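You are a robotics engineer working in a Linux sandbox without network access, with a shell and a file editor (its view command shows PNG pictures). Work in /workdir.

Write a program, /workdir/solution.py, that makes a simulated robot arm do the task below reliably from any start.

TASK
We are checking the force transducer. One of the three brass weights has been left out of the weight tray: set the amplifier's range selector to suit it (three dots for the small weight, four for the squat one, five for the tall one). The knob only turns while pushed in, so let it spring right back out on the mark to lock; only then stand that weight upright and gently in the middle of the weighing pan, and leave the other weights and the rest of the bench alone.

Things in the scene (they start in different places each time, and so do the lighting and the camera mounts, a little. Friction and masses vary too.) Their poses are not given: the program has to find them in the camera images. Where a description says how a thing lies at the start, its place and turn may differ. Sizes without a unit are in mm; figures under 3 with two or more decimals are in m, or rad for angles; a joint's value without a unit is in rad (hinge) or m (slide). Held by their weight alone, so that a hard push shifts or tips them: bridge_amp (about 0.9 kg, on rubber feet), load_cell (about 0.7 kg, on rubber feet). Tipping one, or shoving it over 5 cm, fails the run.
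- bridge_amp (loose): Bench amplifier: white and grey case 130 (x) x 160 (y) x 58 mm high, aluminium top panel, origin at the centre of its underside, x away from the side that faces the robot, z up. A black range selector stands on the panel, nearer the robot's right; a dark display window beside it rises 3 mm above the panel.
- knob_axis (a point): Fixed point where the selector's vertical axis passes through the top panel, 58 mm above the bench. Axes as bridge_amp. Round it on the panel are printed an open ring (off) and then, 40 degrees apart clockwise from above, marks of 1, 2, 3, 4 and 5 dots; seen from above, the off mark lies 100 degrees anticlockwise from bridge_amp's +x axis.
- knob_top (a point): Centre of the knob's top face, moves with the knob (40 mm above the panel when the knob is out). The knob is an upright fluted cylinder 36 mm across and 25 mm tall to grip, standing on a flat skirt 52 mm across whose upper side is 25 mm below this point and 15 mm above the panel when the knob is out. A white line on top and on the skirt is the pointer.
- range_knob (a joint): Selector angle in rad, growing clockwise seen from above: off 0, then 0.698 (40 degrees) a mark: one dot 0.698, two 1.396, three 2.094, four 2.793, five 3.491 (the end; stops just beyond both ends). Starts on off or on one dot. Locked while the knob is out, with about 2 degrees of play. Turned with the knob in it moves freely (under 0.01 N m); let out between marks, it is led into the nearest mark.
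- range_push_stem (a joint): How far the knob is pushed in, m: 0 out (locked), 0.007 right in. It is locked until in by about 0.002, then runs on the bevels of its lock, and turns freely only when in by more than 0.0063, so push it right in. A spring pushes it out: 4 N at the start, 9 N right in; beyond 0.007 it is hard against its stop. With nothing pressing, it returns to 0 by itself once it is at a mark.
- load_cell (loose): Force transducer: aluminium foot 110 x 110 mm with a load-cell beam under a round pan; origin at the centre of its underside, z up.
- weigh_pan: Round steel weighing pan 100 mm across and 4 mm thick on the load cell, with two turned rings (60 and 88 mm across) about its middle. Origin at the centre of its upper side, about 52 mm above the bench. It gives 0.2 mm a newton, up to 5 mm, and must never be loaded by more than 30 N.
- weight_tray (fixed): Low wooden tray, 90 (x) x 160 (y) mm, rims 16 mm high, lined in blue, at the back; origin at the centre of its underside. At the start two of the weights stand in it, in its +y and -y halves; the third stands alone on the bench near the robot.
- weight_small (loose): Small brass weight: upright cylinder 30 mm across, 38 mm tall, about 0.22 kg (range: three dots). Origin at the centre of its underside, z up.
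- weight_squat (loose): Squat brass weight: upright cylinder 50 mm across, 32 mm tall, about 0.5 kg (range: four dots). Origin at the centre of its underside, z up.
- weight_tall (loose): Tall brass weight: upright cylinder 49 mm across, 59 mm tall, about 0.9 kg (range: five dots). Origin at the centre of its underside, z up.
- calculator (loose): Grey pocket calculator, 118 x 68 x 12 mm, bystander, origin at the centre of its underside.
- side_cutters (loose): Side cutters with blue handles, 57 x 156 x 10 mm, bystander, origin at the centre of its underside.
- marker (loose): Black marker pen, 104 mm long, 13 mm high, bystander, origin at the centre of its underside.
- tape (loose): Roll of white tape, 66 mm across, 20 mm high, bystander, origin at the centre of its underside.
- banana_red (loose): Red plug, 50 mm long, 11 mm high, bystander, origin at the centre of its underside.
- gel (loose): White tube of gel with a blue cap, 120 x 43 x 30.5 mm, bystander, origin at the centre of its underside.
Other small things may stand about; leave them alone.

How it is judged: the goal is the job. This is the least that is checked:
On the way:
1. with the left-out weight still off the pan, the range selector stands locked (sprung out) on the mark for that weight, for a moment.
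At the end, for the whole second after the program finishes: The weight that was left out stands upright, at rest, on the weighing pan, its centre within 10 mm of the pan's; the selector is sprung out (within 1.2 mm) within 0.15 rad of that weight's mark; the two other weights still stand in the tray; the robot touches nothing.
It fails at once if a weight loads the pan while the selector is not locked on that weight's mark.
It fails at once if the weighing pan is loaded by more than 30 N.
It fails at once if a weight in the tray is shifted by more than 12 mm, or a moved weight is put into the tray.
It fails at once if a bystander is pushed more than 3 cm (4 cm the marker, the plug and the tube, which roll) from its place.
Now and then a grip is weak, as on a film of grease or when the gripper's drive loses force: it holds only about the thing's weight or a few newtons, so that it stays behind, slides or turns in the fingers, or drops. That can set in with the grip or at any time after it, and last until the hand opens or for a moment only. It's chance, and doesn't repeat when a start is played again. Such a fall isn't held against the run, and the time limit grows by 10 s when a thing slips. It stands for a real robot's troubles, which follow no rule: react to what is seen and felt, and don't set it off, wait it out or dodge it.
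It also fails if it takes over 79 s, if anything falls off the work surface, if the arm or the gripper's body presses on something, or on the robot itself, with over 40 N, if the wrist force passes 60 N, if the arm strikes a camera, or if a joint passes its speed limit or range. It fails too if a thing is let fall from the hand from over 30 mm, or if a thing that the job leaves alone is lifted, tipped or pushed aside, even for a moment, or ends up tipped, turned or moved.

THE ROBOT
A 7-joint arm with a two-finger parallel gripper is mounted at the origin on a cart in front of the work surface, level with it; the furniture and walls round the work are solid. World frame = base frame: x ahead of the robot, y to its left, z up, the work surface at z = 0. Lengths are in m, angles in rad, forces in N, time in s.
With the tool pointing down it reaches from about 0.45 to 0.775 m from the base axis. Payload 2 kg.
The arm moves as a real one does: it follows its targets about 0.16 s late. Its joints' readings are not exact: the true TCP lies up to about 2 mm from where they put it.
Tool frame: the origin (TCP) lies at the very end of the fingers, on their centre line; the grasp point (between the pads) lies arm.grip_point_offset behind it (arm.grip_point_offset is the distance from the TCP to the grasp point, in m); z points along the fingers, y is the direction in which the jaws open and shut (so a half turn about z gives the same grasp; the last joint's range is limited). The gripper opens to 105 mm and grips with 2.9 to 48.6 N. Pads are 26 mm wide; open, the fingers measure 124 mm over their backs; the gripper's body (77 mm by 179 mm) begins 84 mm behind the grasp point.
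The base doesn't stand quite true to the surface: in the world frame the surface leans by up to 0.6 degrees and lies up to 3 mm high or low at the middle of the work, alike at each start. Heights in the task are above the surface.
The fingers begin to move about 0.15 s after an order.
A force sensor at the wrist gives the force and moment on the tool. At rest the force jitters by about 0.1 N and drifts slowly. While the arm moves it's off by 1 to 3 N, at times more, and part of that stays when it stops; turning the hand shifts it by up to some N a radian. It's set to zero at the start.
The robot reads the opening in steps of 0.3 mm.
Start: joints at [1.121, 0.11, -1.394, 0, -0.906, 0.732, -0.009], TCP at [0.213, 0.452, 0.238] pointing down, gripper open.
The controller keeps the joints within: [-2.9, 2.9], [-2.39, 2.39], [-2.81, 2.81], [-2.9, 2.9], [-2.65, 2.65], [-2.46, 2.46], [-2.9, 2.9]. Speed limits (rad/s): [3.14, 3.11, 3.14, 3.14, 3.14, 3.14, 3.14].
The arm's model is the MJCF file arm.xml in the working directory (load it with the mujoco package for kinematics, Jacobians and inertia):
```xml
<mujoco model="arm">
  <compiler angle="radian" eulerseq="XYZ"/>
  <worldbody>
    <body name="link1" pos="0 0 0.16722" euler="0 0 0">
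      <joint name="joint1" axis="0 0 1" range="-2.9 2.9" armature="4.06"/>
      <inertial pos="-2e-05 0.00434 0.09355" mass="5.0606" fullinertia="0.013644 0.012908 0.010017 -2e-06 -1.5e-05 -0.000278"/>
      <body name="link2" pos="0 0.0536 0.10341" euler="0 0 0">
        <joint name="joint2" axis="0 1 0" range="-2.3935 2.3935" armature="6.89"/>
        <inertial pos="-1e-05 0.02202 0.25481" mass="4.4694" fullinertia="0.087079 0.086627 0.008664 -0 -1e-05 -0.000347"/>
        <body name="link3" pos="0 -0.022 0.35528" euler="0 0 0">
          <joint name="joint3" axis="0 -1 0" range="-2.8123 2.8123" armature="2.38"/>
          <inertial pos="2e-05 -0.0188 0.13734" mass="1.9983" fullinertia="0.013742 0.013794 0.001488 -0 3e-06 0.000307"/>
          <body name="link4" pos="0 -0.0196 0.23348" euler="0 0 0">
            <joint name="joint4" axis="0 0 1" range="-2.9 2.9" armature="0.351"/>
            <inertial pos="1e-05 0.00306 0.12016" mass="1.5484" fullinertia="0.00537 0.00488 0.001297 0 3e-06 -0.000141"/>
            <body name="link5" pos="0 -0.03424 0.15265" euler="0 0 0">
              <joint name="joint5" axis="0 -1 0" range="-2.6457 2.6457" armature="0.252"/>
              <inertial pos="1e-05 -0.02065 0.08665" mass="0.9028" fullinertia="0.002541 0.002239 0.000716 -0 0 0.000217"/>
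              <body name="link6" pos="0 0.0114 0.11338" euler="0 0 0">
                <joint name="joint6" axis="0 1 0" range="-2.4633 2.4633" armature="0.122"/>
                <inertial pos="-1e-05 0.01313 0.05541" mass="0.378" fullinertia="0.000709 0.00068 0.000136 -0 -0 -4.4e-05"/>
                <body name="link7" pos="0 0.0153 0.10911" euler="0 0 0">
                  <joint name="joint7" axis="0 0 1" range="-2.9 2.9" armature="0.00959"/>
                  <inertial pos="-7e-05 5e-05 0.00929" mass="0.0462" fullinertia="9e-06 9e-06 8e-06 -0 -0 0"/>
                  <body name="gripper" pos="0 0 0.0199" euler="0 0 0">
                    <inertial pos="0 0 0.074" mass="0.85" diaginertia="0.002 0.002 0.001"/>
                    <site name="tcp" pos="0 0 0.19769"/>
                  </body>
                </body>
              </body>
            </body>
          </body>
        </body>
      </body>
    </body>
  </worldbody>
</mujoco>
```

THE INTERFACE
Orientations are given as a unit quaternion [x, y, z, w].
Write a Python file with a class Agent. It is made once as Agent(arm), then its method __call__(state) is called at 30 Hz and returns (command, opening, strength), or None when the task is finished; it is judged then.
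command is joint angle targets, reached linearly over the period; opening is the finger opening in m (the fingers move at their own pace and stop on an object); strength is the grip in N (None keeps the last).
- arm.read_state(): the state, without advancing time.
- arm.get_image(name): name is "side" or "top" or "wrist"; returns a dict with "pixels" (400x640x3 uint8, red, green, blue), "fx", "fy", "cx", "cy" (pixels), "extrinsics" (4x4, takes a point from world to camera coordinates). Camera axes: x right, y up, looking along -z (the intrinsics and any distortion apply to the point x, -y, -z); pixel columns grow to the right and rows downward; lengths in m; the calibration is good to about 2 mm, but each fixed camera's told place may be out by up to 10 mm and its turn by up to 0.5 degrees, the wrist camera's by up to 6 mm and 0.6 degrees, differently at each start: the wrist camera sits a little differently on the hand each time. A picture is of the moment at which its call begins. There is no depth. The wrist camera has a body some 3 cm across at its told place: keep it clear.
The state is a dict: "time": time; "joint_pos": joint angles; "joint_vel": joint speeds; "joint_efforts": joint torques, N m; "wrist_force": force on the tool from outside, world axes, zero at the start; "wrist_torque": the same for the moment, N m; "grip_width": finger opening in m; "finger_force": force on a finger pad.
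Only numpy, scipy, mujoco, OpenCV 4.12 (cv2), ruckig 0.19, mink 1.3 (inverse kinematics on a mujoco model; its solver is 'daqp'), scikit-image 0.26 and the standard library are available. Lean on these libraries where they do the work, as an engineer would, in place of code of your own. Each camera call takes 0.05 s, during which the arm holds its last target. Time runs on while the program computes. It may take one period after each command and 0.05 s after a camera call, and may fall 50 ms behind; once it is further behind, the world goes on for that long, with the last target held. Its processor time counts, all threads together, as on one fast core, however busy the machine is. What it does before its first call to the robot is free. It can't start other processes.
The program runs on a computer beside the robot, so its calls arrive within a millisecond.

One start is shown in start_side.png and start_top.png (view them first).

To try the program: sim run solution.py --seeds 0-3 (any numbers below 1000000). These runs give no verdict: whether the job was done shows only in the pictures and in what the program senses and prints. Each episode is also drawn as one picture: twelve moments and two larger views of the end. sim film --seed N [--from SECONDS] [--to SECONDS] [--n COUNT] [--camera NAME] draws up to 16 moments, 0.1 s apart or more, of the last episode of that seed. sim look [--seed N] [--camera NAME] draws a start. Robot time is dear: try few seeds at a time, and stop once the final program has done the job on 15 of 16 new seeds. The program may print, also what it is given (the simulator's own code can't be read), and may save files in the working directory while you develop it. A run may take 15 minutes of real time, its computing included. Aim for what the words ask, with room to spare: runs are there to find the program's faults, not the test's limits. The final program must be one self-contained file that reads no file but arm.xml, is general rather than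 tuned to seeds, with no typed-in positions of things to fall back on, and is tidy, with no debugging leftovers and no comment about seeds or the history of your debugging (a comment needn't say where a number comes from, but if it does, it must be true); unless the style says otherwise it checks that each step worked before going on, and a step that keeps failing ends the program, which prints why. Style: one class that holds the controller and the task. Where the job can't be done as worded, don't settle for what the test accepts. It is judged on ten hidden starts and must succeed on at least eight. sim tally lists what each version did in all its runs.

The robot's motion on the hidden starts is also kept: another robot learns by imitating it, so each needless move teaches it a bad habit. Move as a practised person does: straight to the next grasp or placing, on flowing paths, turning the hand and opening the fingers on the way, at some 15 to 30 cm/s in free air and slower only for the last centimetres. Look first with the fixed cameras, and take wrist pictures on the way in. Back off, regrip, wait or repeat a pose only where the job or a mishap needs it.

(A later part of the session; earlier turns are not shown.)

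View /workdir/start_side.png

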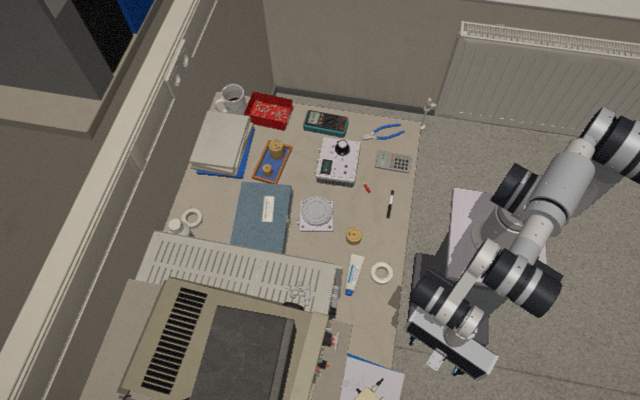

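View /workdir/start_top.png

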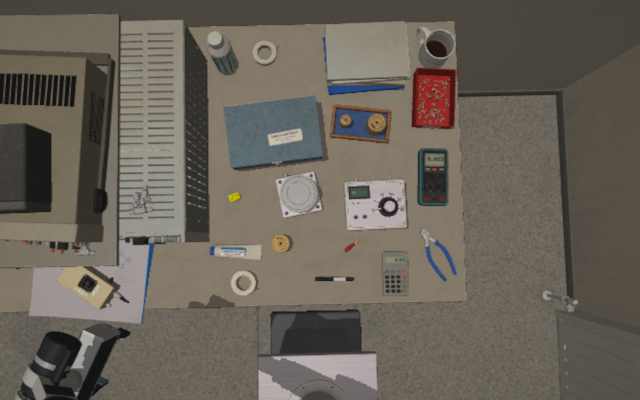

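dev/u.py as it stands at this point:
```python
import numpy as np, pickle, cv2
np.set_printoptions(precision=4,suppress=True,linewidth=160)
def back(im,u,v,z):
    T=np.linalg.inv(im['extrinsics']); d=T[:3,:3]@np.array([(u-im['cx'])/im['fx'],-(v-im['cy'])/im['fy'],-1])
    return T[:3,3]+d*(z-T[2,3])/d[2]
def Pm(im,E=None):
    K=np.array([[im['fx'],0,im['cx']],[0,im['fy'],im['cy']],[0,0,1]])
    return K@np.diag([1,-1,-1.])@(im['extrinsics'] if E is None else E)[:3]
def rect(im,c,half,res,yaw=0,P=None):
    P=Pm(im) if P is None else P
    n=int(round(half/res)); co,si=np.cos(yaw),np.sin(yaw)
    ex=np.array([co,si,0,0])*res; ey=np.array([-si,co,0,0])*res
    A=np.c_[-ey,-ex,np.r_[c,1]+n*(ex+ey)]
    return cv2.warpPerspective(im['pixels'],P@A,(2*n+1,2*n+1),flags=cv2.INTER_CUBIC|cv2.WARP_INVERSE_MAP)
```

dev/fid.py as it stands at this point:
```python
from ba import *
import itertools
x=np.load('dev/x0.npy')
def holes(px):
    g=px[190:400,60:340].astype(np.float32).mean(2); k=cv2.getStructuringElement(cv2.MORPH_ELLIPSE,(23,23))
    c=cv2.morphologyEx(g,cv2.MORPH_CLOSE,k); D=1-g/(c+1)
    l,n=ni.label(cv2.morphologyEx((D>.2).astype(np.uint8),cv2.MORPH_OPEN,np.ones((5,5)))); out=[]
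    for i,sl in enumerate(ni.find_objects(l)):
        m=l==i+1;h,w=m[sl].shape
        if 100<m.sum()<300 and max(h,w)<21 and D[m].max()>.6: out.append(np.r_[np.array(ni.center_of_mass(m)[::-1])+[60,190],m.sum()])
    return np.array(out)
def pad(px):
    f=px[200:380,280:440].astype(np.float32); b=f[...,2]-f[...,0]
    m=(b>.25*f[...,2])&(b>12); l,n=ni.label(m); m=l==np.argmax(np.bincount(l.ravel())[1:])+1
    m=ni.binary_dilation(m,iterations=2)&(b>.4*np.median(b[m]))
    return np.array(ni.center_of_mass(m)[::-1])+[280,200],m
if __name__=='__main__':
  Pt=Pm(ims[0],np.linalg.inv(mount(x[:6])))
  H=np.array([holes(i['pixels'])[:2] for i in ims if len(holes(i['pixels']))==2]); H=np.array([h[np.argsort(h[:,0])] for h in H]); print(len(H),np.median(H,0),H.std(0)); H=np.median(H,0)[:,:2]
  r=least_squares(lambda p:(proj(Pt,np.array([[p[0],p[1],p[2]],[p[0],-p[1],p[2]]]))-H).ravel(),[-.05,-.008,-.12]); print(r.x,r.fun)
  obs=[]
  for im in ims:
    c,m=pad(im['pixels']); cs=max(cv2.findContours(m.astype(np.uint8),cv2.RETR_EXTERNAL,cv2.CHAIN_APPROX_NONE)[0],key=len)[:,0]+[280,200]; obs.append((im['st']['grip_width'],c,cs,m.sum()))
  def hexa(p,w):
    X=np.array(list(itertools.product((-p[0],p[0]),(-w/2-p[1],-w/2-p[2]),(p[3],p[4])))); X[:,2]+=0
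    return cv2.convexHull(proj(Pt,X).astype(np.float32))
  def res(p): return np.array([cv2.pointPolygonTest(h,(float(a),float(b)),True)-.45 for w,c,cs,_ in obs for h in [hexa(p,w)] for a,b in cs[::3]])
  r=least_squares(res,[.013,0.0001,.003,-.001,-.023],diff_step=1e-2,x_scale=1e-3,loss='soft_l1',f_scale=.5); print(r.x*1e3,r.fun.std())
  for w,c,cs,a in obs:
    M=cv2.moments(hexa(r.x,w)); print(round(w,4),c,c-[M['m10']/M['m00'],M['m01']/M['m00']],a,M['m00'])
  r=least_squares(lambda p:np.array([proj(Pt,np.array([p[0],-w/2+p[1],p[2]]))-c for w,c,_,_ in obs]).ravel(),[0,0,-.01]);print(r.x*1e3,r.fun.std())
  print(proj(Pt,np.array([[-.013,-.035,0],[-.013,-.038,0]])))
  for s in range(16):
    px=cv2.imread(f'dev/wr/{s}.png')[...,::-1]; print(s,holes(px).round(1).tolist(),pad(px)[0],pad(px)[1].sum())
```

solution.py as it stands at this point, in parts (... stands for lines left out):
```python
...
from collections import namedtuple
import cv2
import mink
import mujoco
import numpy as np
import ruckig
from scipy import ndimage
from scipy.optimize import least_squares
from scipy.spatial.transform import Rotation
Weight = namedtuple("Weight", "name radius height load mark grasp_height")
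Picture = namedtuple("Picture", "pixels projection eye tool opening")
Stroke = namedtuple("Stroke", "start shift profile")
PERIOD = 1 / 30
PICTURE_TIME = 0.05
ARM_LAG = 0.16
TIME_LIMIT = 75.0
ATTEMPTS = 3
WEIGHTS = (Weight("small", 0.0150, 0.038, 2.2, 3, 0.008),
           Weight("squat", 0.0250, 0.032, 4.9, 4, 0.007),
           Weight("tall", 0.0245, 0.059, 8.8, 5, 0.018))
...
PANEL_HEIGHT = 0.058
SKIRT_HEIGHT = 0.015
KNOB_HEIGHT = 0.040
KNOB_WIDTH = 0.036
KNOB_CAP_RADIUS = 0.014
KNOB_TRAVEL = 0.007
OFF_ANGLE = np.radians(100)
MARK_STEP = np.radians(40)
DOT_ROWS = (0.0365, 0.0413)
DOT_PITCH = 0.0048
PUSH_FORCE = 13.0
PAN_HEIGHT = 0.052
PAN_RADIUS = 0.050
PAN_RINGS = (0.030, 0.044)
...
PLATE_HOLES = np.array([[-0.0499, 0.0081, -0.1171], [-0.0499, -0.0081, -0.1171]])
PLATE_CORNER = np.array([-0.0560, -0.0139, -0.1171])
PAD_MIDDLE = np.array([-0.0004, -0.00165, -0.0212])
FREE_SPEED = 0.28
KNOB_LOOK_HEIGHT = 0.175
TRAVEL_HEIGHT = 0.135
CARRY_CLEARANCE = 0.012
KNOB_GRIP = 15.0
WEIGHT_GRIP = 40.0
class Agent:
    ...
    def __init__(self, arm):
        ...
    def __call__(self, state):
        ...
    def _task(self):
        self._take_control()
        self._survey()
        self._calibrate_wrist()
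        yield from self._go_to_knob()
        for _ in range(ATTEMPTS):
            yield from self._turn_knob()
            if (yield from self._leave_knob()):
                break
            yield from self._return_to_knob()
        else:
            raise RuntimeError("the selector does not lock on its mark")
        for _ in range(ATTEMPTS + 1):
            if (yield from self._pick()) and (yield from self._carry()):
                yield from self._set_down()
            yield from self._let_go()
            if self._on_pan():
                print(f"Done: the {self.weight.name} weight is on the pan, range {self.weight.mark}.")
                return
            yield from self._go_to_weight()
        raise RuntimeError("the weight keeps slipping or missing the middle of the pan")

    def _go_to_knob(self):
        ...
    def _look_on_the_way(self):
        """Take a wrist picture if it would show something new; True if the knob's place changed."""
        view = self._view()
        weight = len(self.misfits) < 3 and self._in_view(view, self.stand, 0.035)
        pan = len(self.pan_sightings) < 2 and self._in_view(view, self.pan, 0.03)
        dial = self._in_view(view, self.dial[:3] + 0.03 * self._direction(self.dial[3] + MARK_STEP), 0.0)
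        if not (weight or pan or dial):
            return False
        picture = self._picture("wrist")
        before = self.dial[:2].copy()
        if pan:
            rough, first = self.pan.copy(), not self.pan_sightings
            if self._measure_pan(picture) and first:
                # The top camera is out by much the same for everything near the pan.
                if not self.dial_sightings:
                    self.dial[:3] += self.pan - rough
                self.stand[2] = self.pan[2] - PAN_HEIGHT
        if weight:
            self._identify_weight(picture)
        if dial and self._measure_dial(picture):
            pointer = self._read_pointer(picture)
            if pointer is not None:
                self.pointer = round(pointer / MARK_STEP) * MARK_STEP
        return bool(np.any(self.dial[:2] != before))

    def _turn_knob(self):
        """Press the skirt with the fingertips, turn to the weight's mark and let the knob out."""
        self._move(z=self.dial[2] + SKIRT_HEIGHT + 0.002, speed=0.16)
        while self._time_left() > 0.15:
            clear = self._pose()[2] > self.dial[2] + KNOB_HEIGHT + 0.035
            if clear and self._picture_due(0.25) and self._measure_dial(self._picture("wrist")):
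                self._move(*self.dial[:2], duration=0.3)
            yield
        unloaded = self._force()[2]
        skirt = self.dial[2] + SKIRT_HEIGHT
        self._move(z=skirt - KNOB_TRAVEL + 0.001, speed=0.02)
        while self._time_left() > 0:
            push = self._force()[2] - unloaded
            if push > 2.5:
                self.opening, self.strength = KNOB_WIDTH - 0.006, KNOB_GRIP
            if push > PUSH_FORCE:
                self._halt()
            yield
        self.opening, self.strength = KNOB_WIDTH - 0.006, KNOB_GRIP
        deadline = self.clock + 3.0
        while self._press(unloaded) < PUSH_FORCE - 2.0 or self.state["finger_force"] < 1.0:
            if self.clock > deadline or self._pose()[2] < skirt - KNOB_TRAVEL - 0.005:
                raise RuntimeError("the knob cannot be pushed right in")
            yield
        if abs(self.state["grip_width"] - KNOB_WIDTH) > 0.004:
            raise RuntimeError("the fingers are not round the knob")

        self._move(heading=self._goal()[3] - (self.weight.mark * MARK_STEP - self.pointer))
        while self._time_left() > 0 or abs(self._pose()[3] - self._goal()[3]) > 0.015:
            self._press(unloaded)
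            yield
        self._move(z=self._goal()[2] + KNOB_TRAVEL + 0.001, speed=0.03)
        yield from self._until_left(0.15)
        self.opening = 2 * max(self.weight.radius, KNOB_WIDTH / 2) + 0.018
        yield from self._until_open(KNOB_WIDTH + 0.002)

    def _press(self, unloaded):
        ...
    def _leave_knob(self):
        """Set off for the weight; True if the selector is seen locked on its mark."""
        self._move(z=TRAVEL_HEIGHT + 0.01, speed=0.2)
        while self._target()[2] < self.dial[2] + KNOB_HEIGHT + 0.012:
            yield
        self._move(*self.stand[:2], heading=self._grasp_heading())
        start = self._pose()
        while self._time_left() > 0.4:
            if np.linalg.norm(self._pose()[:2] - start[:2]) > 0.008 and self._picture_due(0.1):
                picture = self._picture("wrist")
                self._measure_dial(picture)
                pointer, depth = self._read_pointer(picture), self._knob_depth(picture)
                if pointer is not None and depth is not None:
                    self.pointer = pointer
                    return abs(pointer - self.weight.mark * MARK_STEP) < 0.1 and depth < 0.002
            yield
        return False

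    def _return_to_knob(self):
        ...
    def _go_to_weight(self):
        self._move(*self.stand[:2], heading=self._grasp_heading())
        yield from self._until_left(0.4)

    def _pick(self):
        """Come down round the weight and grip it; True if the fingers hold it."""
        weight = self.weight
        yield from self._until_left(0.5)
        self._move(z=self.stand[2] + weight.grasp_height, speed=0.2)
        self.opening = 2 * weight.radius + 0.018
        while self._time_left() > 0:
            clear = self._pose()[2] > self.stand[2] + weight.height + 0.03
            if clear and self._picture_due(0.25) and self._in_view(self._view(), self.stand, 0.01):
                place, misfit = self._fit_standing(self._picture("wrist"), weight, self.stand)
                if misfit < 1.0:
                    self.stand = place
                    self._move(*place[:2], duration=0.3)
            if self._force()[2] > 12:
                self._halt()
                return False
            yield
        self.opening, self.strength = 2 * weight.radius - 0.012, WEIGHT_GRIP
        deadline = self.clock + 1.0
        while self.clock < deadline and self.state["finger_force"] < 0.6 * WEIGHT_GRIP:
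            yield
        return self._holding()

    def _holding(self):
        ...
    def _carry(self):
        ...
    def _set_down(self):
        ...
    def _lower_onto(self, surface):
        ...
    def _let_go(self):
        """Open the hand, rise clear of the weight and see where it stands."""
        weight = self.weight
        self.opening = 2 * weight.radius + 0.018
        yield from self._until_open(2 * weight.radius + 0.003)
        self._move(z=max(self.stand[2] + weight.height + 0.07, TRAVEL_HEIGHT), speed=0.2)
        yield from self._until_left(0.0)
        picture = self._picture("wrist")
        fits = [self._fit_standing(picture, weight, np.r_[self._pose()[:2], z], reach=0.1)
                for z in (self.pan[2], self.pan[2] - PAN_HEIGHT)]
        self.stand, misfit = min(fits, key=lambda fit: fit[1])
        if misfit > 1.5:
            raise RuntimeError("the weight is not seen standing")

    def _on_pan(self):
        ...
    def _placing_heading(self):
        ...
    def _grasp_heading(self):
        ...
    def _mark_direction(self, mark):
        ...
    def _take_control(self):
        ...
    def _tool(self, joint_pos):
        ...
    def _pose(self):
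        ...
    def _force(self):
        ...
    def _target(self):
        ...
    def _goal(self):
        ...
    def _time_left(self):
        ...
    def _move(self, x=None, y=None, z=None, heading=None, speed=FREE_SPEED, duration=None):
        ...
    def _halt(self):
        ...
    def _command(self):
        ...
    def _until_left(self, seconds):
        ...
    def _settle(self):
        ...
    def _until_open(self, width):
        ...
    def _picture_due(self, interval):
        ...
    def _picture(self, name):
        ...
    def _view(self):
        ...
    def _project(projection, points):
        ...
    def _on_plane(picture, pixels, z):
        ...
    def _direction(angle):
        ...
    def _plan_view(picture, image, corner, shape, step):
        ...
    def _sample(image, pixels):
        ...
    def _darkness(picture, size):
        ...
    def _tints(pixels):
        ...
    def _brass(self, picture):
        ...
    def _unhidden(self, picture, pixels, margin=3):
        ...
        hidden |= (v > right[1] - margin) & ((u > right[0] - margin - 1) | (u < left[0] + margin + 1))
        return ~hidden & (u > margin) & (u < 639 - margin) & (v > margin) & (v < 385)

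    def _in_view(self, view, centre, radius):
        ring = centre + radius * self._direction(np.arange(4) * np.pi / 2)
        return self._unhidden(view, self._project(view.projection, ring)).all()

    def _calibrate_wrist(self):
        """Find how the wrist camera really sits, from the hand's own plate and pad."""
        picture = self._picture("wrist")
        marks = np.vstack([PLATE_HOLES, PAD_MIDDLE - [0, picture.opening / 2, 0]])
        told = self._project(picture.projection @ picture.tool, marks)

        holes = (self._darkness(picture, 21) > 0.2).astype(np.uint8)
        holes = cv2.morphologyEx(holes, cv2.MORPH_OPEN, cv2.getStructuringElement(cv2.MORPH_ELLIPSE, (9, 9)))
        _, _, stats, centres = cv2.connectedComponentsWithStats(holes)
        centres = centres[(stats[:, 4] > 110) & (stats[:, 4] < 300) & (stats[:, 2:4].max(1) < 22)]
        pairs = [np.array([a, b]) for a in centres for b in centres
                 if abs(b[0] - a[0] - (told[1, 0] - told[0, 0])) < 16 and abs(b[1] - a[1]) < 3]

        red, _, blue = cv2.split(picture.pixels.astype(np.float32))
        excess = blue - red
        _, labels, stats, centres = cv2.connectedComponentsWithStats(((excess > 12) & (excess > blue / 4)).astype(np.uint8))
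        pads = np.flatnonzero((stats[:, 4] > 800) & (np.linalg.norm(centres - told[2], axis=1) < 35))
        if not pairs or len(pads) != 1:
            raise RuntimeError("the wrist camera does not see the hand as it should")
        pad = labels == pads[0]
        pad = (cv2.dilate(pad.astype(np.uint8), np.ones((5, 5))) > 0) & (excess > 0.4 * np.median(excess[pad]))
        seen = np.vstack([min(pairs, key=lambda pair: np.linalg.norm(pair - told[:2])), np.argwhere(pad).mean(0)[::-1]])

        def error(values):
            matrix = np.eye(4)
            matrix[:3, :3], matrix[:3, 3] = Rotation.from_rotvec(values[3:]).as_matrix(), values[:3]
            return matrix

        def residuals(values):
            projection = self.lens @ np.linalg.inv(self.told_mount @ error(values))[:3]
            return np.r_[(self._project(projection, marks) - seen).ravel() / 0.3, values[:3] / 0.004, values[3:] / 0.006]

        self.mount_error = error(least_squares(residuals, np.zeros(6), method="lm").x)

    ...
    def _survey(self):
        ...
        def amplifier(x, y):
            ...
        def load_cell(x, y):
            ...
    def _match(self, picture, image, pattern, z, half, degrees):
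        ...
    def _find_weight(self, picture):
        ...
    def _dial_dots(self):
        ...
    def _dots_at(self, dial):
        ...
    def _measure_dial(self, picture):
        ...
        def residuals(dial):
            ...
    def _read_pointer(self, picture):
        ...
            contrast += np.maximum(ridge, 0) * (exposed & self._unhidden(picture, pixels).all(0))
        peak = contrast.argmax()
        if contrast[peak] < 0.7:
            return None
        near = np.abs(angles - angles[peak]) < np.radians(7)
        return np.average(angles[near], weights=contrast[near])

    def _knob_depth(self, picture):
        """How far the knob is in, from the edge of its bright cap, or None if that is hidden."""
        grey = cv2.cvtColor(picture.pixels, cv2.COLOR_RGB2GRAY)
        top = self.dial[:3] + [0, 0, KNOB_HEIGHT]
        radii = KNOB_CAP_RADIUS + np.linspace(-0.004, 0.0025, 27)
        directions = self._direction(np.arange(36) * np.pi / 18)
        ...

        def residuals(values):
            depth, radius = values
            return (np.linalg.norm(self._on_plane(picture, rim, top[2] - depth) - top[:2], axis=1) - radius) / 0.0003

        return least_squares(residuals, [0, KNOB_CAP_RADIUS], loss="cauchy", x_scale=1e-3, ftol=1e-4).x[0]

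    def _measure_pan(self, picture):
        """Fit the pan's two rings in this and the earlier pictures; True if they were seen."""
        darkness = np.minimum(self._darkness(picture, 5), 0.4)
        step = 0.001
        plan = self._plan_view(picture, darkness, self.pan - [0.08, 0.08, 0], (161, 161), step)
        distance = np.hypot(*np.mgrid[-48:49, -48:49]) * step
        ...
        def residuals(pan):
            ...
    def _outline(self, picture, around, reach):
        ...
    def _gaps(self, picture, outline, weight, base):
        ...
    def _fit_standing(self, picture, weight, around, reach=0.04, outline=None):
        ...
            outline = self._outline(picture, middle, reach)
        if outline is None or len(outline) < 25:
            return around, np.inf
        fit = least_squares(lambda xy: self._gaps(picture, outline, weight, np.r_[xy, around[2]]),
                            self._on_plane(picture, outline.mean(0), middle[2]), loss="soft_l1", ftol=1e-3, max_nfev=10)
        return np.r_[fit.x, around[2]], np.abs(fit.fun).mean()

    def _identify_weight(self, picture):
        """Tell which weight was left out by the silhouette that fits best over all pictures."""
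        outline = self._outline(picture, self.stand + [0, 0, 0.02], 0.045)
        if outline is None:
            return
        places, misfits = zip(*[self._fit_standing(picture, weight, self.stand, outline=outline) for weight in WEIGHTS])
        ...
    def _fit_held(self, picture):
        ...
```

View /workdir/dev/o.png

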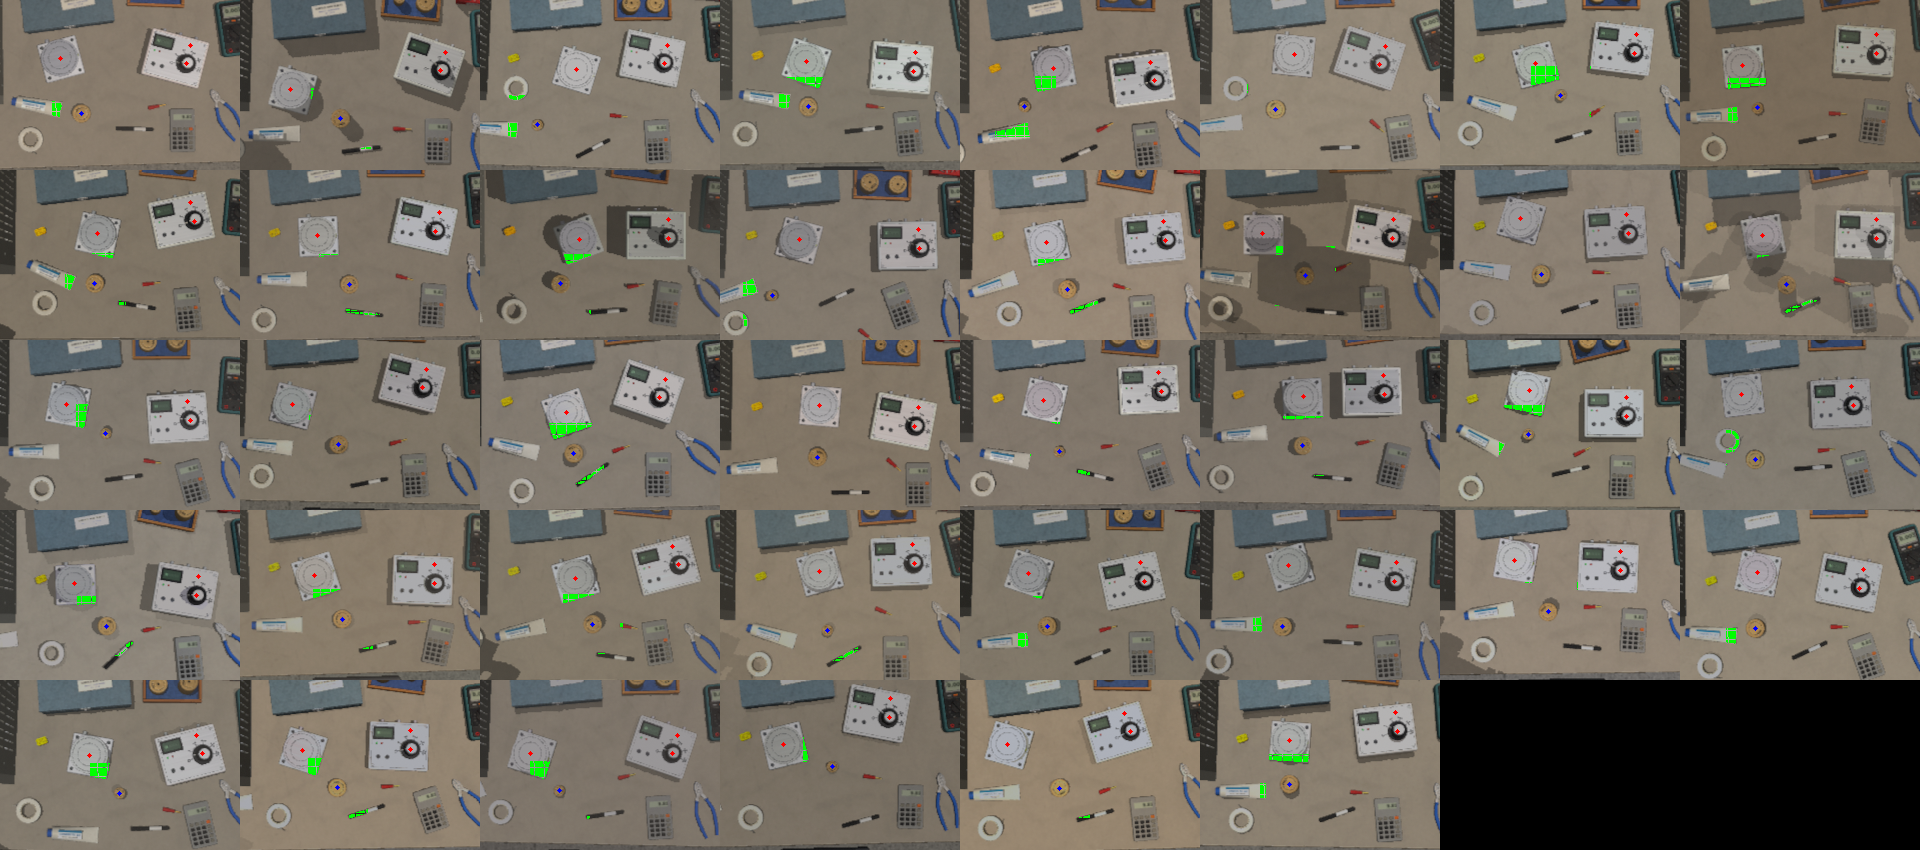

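```bash
cd /workdir; for s in $(seq 16 39); do f=$(sim look --seed $s --camera wrist | sed 's/picture: //'); cp $f dev/wr/$s.png; done; cat > dev/tpad.py <<'E'
import sys; sys.path.insert(0,'.'); sys.path.insert(0,'dev')
from u import *
import solution as S
L=[]
for s in range(40):
    px=cv2.imread(f'dev/wr/{s}.png')[...,::-1].copy()
    r,w=S.Agent._tints(px)
    c=px[210:350,370:440]; f=c.astype(float)
    m=(w[210:350,370:440]<-.4)&(f[...,2]>35)
    L.append(np.hstack([c[...,::-1],cv2.cvtColor(np.clip(-w[210:350,370:440]*220,0,255).astype(np.uint8),8)]))
    if s in (0,1,15,10,4): print(s,px[290,385:425:3].tolist())
cv2.imwrite('dev/o.png',cv2.resize(np.vstack([np.hstack(L[i:i+8]) for i in range(0,40,8)]),None,fx=1.7,fy=1.7))
E
python dev/tpad.py; OMP_NUM_THREADS=1 OPENBLAS_NUM_THREADS=1 python dev/ttop.py | tail -42 | cut -c1-150;python dev/tpad.py >/dev/null
```

View /workdir/dev/o.png

```text
0 [[130, 124, 114], [140, 133, 124], [128, 122, 112], [47, 67, 82], [55, 78, 95], [54, 78, 95], [54, 78, 95], [54, 77, 94], [54, 76, 93], [106, 156, 189], [58, 89, 107], [78, 114, 137], [26, 28, 30], [24, 25, 29]]
1 [[67, 85, 94], [66, 82, 93], [66, 83, 94], [69, 89, 98], [89, 117, 132], [89, 117, 131], [66, 79, 88], [45, 42, 40], [48, 44, 41], [48, 46, 42], [50, 46, 44], [52, 48, 43], [51, 46, 44], [54, 48, 45]]
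4 [[133, 130, 124], [134, 131, 127], [144, 140, 135], [45, 61, 72], [48, 63, 72], [46, 63, 72], [63, 87, 103], [78, 112, 131], [79, 113, 132], [33, 32, 34], [29, 30, 29], [32, 32, 32], [31, 30, 30], [28, 29, 29]]
10 [[58, 83, 94], [60, 84, 95], [59, 84, 95], [78, 110, 126], [82, 115, 131], [81, 115, 129], [25, 25, 25], [24, 22, 22], [23, 24, 25], [24, 25, 26], [24, 25, 26], [26, 28, 29], [24, 27, 25], [25, 27, 27]]
15 [[51, 66, 76], [50, 64, 74], [50, 65, 74], [89, 124, 146], [89, 123, 145], [82, 111, 132], [40, 37, 37], [39, 38, 37], [41, 38, 39], [41, 39, 37], [41, 38, 37], [41, 40, 37], [45, 43, 40], [45, 42, 39]]
dev/top/8.png [ 0.613  -0.135   0.058   0.3142] [0.577 0.189] [0.463  0.0514] [0.87 0.87] 18 0.179 0.163
dev/top/9.png [ 0.613  -0.207   0.058   0.1047] [0.589 0.078] [0.4727 0.0782] [0.82 0.76] 284 0.116 0.185
dev/wr/0.png [-2.3827  2.9637  0.5587] [ 0.3951 -0.0213  0.085 ] 0.125
dev/wr/1.png [ 0.0118 -3.8459 -0.7656] [-0.0714 -1.3647  0.0073] 0.068
dev/wr/10.png [-2.7082 -3.1301 -4.0476] [0.2301 0.0135 0.1367] 0.094
dev/wr/11.png [-3.7172  0.8063 -3.2707] [-0.4273 -0.0799  0.1143] 0.104
dev/wr/12.png [3.0226 0.8365 2.8318] [ 0.3436 -0.1297 -0.1666] 0.092
dev/wr/13.png [0.2175 2.8459 2.0429] [-0.1028  0.1843  0.1464] 0.091
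dev/wr/14.png [-2.0013  2.3657  0.0622] [ 0.2945  0.0658 -0.009 ] 0.089
dev/wr/15.png [ 2.9349 -4.6704  2.0641] [ 0.1595 -0.65   -0.0902] 0.089
dev/wr/16.png [-1.4924 -1.1735  1.6782] [-0.2915 -0.7399 -0.1422] 0.09
dev/wr/17.png [ 4.31   -1.0173  2.7455] [-0.2483 -0.0264 -0.2349] 0.099
dev/wr/18.png [-2.689   1.4017  2.8634] [ 0.0302 -0.0479 -0.1278] 0.091
dev/wr/19.png [-1.3681 -2.2822 -0.7418] [ 0.102   0.2676 -0.2061] 0.089
dev/wr/2.png [-3.5228  0.7513 -1.9551] [-0.2091 -0.0936 -0.0824] 0.108
dev/wr/20.png [ 1.2801  0.4128 -0.0768] [-0.0935 -0.3231 -0.0038] 0.085
dev/wr/21.png [ 2.5662 -0.5455  0.4539] [-0.3429  0.0231  0.1291] 0.085
dev/wr/22.png [-1.8969  0.4698 -2.6084] [-0.0713  0.2553  0.2759] 0.093
dev/wr/23.png [0.0765 0.4987 3.3804] [-0.2111 -0.3297 -0.1012] 0.097
dev/wr/24.png [ 5.1172 -4.0363 -2.8216] [0.2106 0.1332 0.2002] 0.1
dev/wr/25.png [-2.41   -3.0723 -0.4267] [0.3184 0.2272 0.2764] 0.087
dev/wr/26.png [-3.4698 -0.0344 -0.0304] [ 0.2261 -0.2261 -0.269 ] 0.021
dev/wr/27.png [ 0.6858  2.7797 -2.9853] [-0.3504  0.1613  0.1287] 0.068
dev/wr/28.png [ 2.5464 -2.7854 -2.879 ] [-0.1028  0.3601  0.1575] 0.093
dev/wr/29.png [-2.7452  0.5771  2.0104] [0.124  0.142  0.3559] 0.102
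dev/wr/3.png [1.5091 1.0243 1.3546] [ 0.2789 -0.1526  0.0468] 0.077
dev/wr/30.png [-3.5334  1.1732 -3.2614] [0.3948 0.3639 0.1584] 0.093
dev/wr/31.png [ 4.1953  3.9499 -0.6362] [-0.3418 -0.1755 -0.1455] 0.091
dev/wr/32.png [1.5273 0.6425 1.3898] [ 0.2925 -0.1461 -0.3096] 0.094
dev/wr/33.png [ 6.1159  1.3652 -1.9761] [ 0.2008 -0.0035 -0.3523] 0.108
dev/wr/34.png [-2.7719 -3.1515 -0.3034] [-0.3205 -0.0659  0.191 ] 0.104
dev/wr/35.png [-3.0568  1.7105 -5.2372] [0.2252 0.0539 0.1898] 0.117
dev/wr/36.png [ 0.4265  2.7843 -3.3354] [0.1618 0.422  0.0776] 0.018
dev/wr/37.png [-1.4808 -1.7094 -4.5103] [-0.1426  0.2541  0.1121] 0.015
dev/wr/38.png [-1.8573  1.6581  0.4058] [-0.0051 -0.1621 -0.2298] 0.015
dev/wr/39.png [ 3.5368  2.9256 -1.3569] [ 0.0892 -0.2667  0.1111] 0.016
dev/wr/4.png [ 2.299   0.1514 -5.9095] [ 0.0459 -0.1376  0.2076] 0.016
dev/wr/5.png [ 5.0999  1.8376 -3.8241] [-0.0364 -0.1046 -0.132 ] 0.014
dev/wr/6.png [0.944  2.2763 3.0587] [ 0.1465 -0.2059  0.129 ] 0.016
dev/wr/7.png [ 1.3214 -2.205   0.016 ] [-0.1522 -0.307   0.3339] 0.016
dev/wr/8.png [-0.3433 -2.2929 -0.0139] [-0.2564 -0.1963 -0.0938] 0.016
dev/wr/9.png [0.1146 2.3436 0.7892] [-0.0831  0.208   0.1241] 0.014
```

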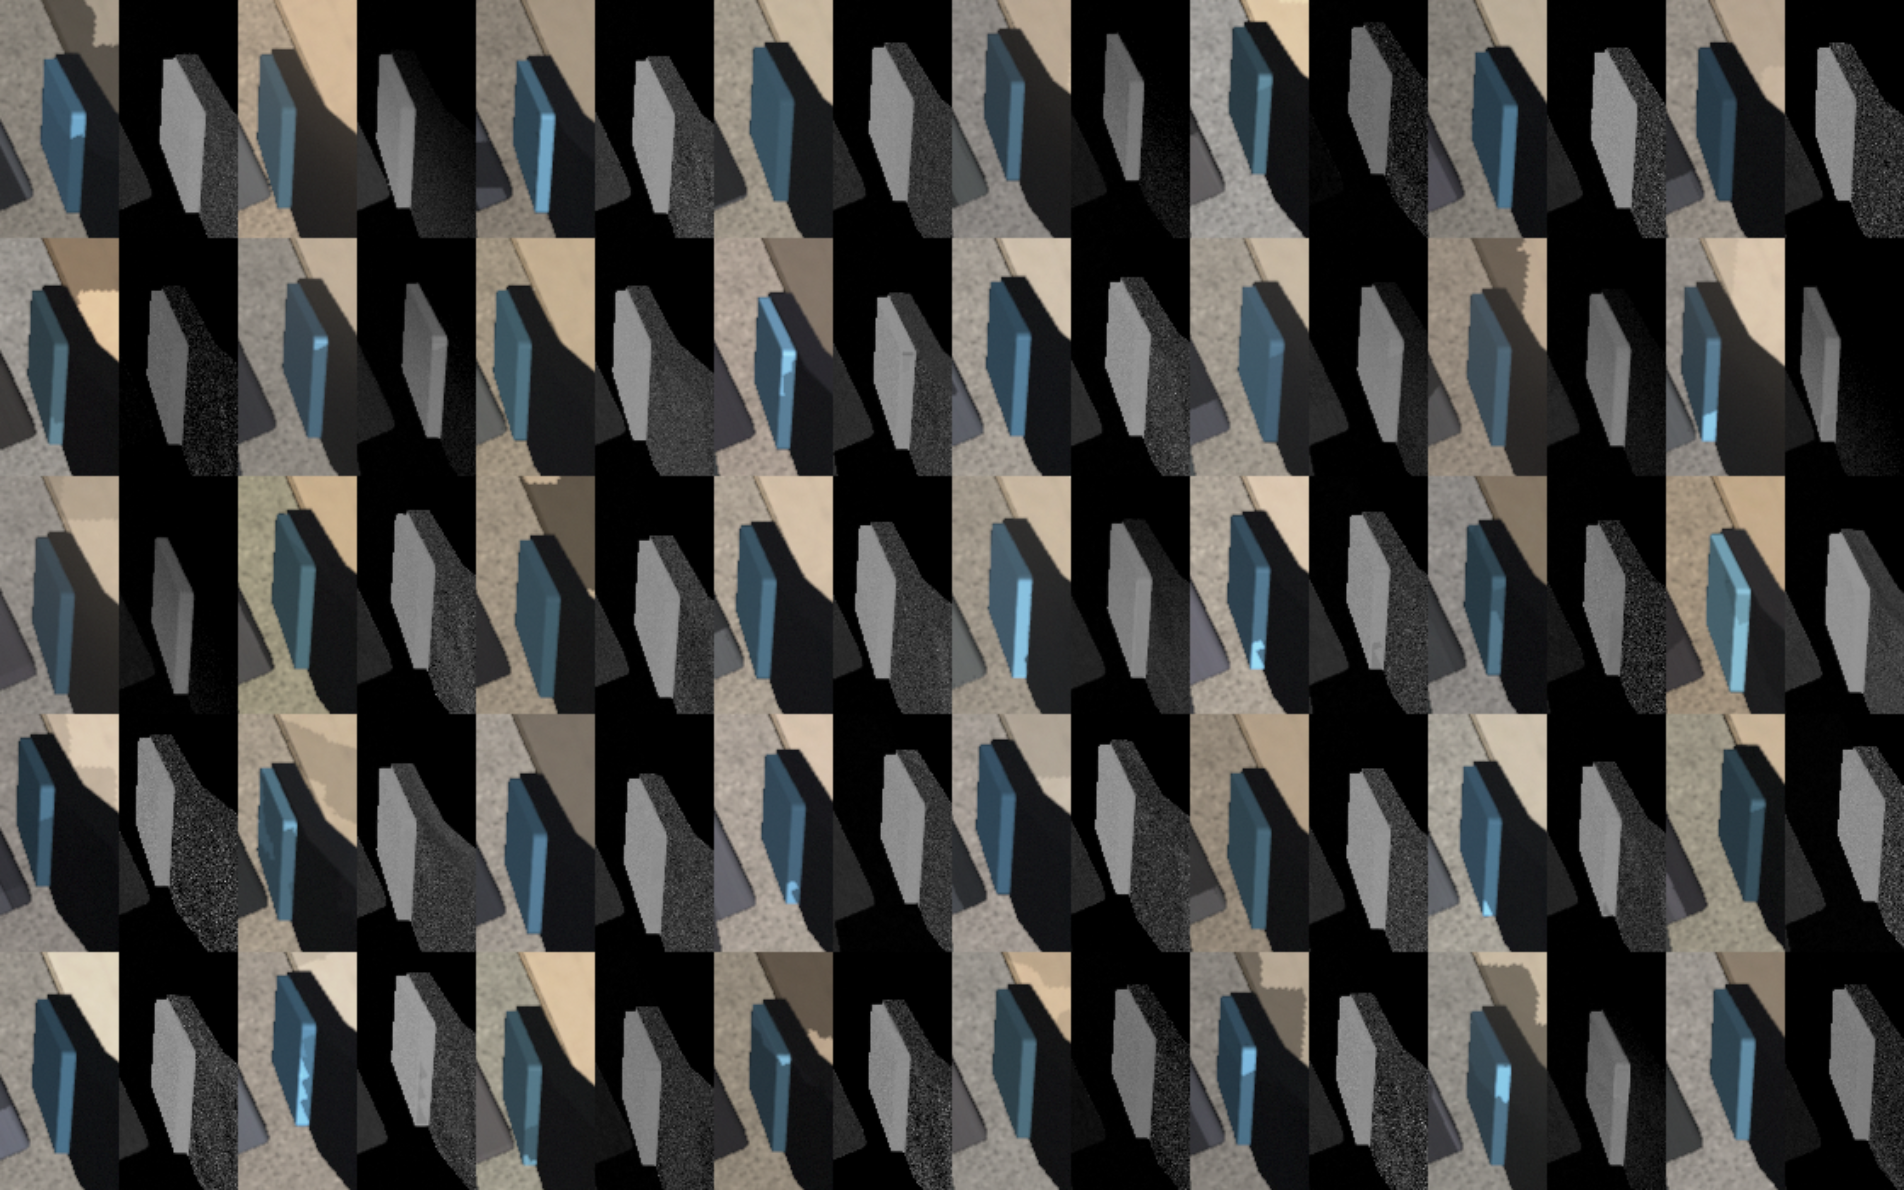

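```bash
cd /workdir; python - <<'E'
s=open('solution.py').read()
a=s.index("        red, _, blue = cv2.split(picture.pixels.astype"); b=s.index("        def error(values)")
s=s[:a]+'''        blueness = picture.pixels @ np.float32([-1, 0.5, 0.5])
        _, labels, stats, centres = cv2.connectedComponentsWithStats((blueness > 13).astype(np.uint8))
        pads = np.flatnonzero((stats[:, 4] > 800) & (np.linalg.norm(centres - told[2], axis=1) < 35))
        if not pairs or len(pads) != 1:
            raise RuntimeError("the wrist camera does not see the hand as it should")
        core = (labels == pads[0]).astype(np.uint8)
        pad = (cv2.dilate(core, np.ones((9, 9))) > 0) & (blueness > 0.35 * np.median(blueness[core > 0]))
        pad = cv2.morphologyEx(pad.astype(np.uint8), cv2.MORPH_OPEN, np.ones((3, 3)))
        seen = np.vstack([min(pairs, key=lambda pair: np.linalg.norm(pair - told[:2])), np.argwhere(pad).mean(0)[::-1]])

'''+s[b:]
open('solution.py','w').write(s)
E
python dev/ttop.py | tail -40 | cut -c1-150
cat > dev/wrap.py <<'E'

import pickle as _pk, os as _os, time as _tm
_Base=Agent
class Agent(_Base):
    def __init__(s,arm):
        super().__init__(arm); s._log=[]; s._pics=[]; s._ev=[]
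        for n in ('_measure_dial','_measure_pan','_identify_weight','_read_pointer','_knob_depth','_fit_held','_fit_standing','_grasp_heading','_calibrate_wrist','_survey'):
            s._spy(n)
    def _spy(s,n):
        f=getattr(s,n)
        def g(*a,**k):
            t=_tm.process_time(); r=f(*a,**k); t=_tm.process_time()-t
            x={'_measure_dial':lambda:(s.dial*1e3,[len(d[1]) for d in s.dial_sightings]),'_measure_pan':lambda:s.pan*1e3,'_identify_weight':lambda:(s.stand*1e3,np.array(s.misfits)[-1:],s.weight and s.weight.name),'_survey':lambda:(s.dial,s.pan,s.stand),'_calibrate_wrist':lambda:s.mount_error[:3,3]*1e3}.get(n,lambda:'')()
            if 'outline' not in k: s._ev.append((s.state['time'],len(s._pics)-1,n,r,x,t))
            return r
        setattr(s,n,g)
    def _picture(s,n):
        p=super()._picture(n); s._pics.append((s.state['time'],n,tuple(p))); return p
    def __call__(s,st):
        try: r=super().__call__(st)
        except Exception:
            import traceback; traceback.print_exc(); r=None
        g=s.steps; names=[]
        while g is not None and g.gi_frame is not None: names.append(g.gi_code.co_name); g=g.gi_yieldfrom
        s._log.append(dict(st,pose=s._pose(),tgt=s._target(),ph='/'.join(names[1:]),open=s.opening))
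        if r is None:
            _os.makedirs('dev/runs',exist_ok=True)
            _pk.dump((s._log,s._pics,s._ev),open('dev/runs/%d.pkl'%len(_os.listdir('dev/runs')),'wb')); print('log',len(_os.listdir('dev/runs'))-1,'t',st['time'])
        return r
E
cat > dev/run.sh <<'E'
cd /workdir; cat solution.py dev/wrap.py $2 > dev/logged.py; sim run dev/logged.py --seeds $1
E
cat > dev/show.py <<'E'
import sys; sys.path.insert(0,'dev')
from u import *
np.set_printoptions(precision=3,linewidth=200)
log,pics,ev=pickle.load(open(f'dev/runs/{sys.argv[1]}.pkl','rb'))
if len(sys.argv)>2:
    for l in log:
        if float(sys.argv[2])<=l['time']<=float(sys.argv[3]): print(f"{l['time']:.2f} {l['ph'][:26]:26s}",np.round(l['pose'][:3]*1e3,1),f"{l['pose'][3]:.3f} tz {l['tgt'][2]*1e3:.2f} F",np.round(l['wrist_force'],1),f"w {l['grip_width']*1e3:.1f} ff {l['finger_force']:.1f}")
else:
    for e in ev: print(f'{e[0]:.2f} p{e[1]}',e[2],e[3],e[4],f'{e[5]*1e3:.0f}ms')
    ph=None
    for l in log:
        if l['ph']!=ph: ph=l['ph']; print(f"{l['time']:.2f} {ph}",end='; ')
    L=[cv2.putText(p[2][0].copy(),f'p{i} {p[0]:.2f}',(5,30),0,1,(255,0,0),2) for i,p in enumerate(pics)]
    while len(L)%5: L.append(L[0]*0)
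    cv2.imwrite('dev/o.png',cv2.resize(np.vstack([np.hstack(L[i:i+5]) for i in range(0,len(L),5)])[...,::-1],None,fx=.6,fy=.6,interpolation=cv2.INTER_AREA))
E
sh dev/run.sh 0; python dev/show.py 0
```

```text
dev/wr/0.png [-2.3595  2.9579  0.5514] [ 0.3887 -0.0427  0.0847] 0.046
dev/wr/1.png [-1.2177 -3.7607 -0.2913] [ 0.0965 -0.1766  0.1306] 0.054
dev/wr/10.png [-2.7019 -3.1303 -4.0504] [0.2294 0.0077 0.1359] 0.058
dev/wr/11.png [-3.7088  0.8056 -3.2743] [-0.4285 -0.0877  0.1134] 0.053
dev/wr/12.png [3.0301 0.8342 2.8307] [ 0.341  -0.1367 -0.1665] 0.056
dev/wr/13.png [0.2305 2.8396 2.0418] [-0.1091  0.1731  0.1477] 0.056
dev/wr/14.png [-2.0365  2.3666  0.0793] [ 0.2978  0.1006 -0.0047] 0.057
dev/wr/15.png [ 2.9138 -4.6715  2.0744] [ 0.16   -0.6274 -0.0867] 0.058
dev/wr/16.png [-2.0878 -1.1084  1.9166] [-0.1909 -0.1538 -0.096 ] 0.058
dev/wr/17.png [ 4.3107 -1.0192  2.7471] [-0.2502 -0.0263 -0.234 ] 0.075
dev/wr/18.png [-2.6843  1.3988  2.8635] [ 0.0274 -0.0516 -0.1269] 0.078
dev/wr/19.png [-1.3707 -2.2811 -0.7417] [ 0.1031  0.2697 -0.2063] 0.076
dev/wr/2.png [-3.5313  0.7487 -1.9484] [-0.2105 -0.0844 -0.08  ] 0.074
dev/wr/20.png [ 1.2741  0.4122 -0.0737] [-0.0935 -0.317  -0.0027] 0.073
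dev/wr/21.png [ 2.5835 -0.5574  0.4581] [-0.3547  0.0101  0.1323] 0.067
dev/wr/22.png [-1.8942  0.4693 -2.6092] [-0.0719  0.2529  0.2757] 0.054
dev/wr/23.png [0.062  0.4925 3.3935] [-0.2155 -0.3118 -0.0961] 0.02
dev/wr/24.png [ 5.123  -4.0371 -2.8228] [0.2095 0.1279 0.1998] 0.018
dev/wr/25.png [-2.4256 -3.0767 -0.4139] [0.3159 0.2449 0.2808] 0.017
dev/wr/26.png [-3.4588 -0.0374 -0.0334] [ 0.2229 -0.2359 -0.269 ] 0.017
dev/wr/27.png [ 0.6764  2.7805 -2.9819] [-0.3491  0.1699  0.1297] 0.017
dev/wr/28.png [ 2.5522 -2.7853 -2.8814] [-0.103   0.3544  0.1566] 0.017
dev/wr/29.png [-2.7402  0.5769  2.0079] [0.1234 0.1368 0.3554] 0.027
dev/wr/3.png [1.5077 1.021  1.3581] [ 0.2761 -0.1501  0.0486] 0.027
dev/wr/30.png [-3.5291  1.1707 -3.2614] [0.3925 0.3607 0.159 ] 0.063
dev/wr/31.png [ 4.1889  3.9491 -0.6331] [-0.3422 -0.169  -0.1442] 0.079
dev/wr/32.png [1.5316 0.639  1.3911] [ 0.2891 -0.1492 -0.3085] 0.081
dev/wr/33.png [ 6.1329  1.3611 -1.9784] [ 0.1963 -0.0187 -0.353 ] 0.08
dev/wr/34.png [-2.7761 -3.1519 -0.3008] [-0.3205 -0.0616  0.1918] 0.074
dev/wr/35.png [-3.0626  1.7111 -5.2349] [0.2261 0.0591 0.1904] 0.122
dev/wr/36.png [ 0.4303  2.7832 -3.3362] [0.1606 0.4187 0.0776] 0.022
dev/wr/37.png [-1.4804 -1.7154 -4.5045] [-0.1475  0.256   0.1148] 0.023
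dev/wr/38.png [-1.84   1.657  0.398] [-0.0072 -0.1791 -0.2316] 0.022
dev/wr/39.png [ 3.5545  2.918  -1.3579] [ 0.0815 -0.2818  0.1119] 0.024
dev/wr/4.png [ 2.299   0.1514 -5.9095] [ 0.0459 -0.1376  0.2076] 0.024
dev/wr/5.png [ 5.1058  1.8322 -3.8217] [-0.0414 -0.1087 -0.1307] 0.025
dev/wr/6.png [0.9478 2.275  3.0581] [ 0.1451 -0.2093  0.1292] 0.024
dev/wr/7.png [ 1.3215 -2.2062  0.0173] [-0.1533 -0.3066  0.3346] 0.024
dev/wr/8.png [-0.3402 -2.2948 -0.0134] [-0.2582 -0.1987 -0.0933] 0.024
dev/wr/9.png [0.0368 2.3473 0.8232] [-0.0745  0.2853  0.1331] 0.023
seed 0: ran (16.07 s)
  peaks (forces smoothed over 0.04 s; joint_speed as a share of its limit): {'wrist_N': 16.45, 'joint_speed': 0.63}
  printed:
    Done: the small weight is on the pan, range 3.
    log 0 t 14.7167
seed 0 drawn, picture: /workdir/pics/film_4_0.png
1 run
0.00 p0 _survey None (array([ 0.547, -0.167,  0.06 ,  0.105]), array([0.565, 0.039, 0.052]), array([0.46 , 0.097, 0.   ])) 280ms
0.00 p1 _calibrate_wrist None [-2.954  2.424  0.061] 37ms
1.77 p2 _identify_weight None (array([455.598,  94.121,   0.   ]), array([[0.634, 8.987, 9.377]]), 'small') 30ms
2.08 p3 _measure_pan True [561.979  36.656  54.372] 16ms
2.08 p3 _identify_weight None (array([455.289,  94.931,   2.372]), array([[0.671, 9.995, 9.881]]), 'small') 16ms
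2.40 p4 _measure_pan True [561.86   36.768  54.619] 24ms
2.40 p4 _identify_weight None (array([455.27 ,  95.053,   2.372]), array([[ 0.648, 11.365, 11.068]]), 'small') 32ms
2.82 p5 _measure_dial True (array([ 546.029, -165.386,   61.572,   55.801]), [7]) 12ms
2.82 p5 _read_pointer None  0ms
3.13 p6 _measure_dial True (array([ 546.024, -165.337,   61.703,   55.855]), [7, 13]) 12ms
3.13 p6 _read_pointer 0.7006105714919542  4ms
3.38 p7 _measure_dial True (array([ 546.028, -165.367,   61.689,   56.002]), [7, 13, 13]) 8ms
3.63 p8 _measure_dial True (array([ 546.053, -165.349,   61.663,   55.55 ]), [13, 13, 13]) 12ms
8.78 p8 _grasp_heading -0.9599310885968813  1ms
9.18 p9 _measure_dial True (array([ 546.084, -165.095,   62.265,   55.519]), [13, 13, 15]) 16ms
9.18 p9 _read_pointer 2.087913897656074  0ms
9.18 p9 _knob_depth 0.0004463803937658288  8ms
10.03 p10 _fit_standing (array([0.455, 0.097, 0.002]), np.float64(0.333231040768422))  28ms
10.28 p11 _fit_standing (array([0.455, 0.096, 0.002]), np.float64(0.8107935158394636))  16ms
10.53 p12 _fit_standing (array([0.455, 0.097, 0.002]), np.float64(0.69623043398904))  12ms
11.18 p13 _fit_held 0.008427654041507426  12ms
11.43 p14 _fit_held 0.00845203638455936  12ms
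11.68 p15 _fit_held 0.008276238462089415  8ms
11.93 p16 _fit_held 0.008136336772478147  12ms
12.18 p17 _fit_held 0.008112366676021129  16ms
12.43 p18 _fit_held 0.00811742019134686  12ms
14.72 p19 _fit_standing (array([0.563, 0.036, 0.055]), np.float64(0.8922140877476082))  12ms
14.72 p19 _fit_standing (array([0.556, 0.053, 0.003]), np.float64(3.7421444109321693))  12ms
0.00 _go_to_knob; 3.22 _turn_knob; 7.85 _turn_knob/_until_left; 8.15 _turn_knob/_until_open; 8.35 _leave_knob; 9.18 _pick/_until_left; 9.80 _pick; 11.18 _carry; 12.52 _set_down/_lower_onto/_until_left; 12.82 _set_down/_lower_onto; 13.58 _let_go/_until_open; 13.78 _let_go/_until_left; 14.72 ;
```

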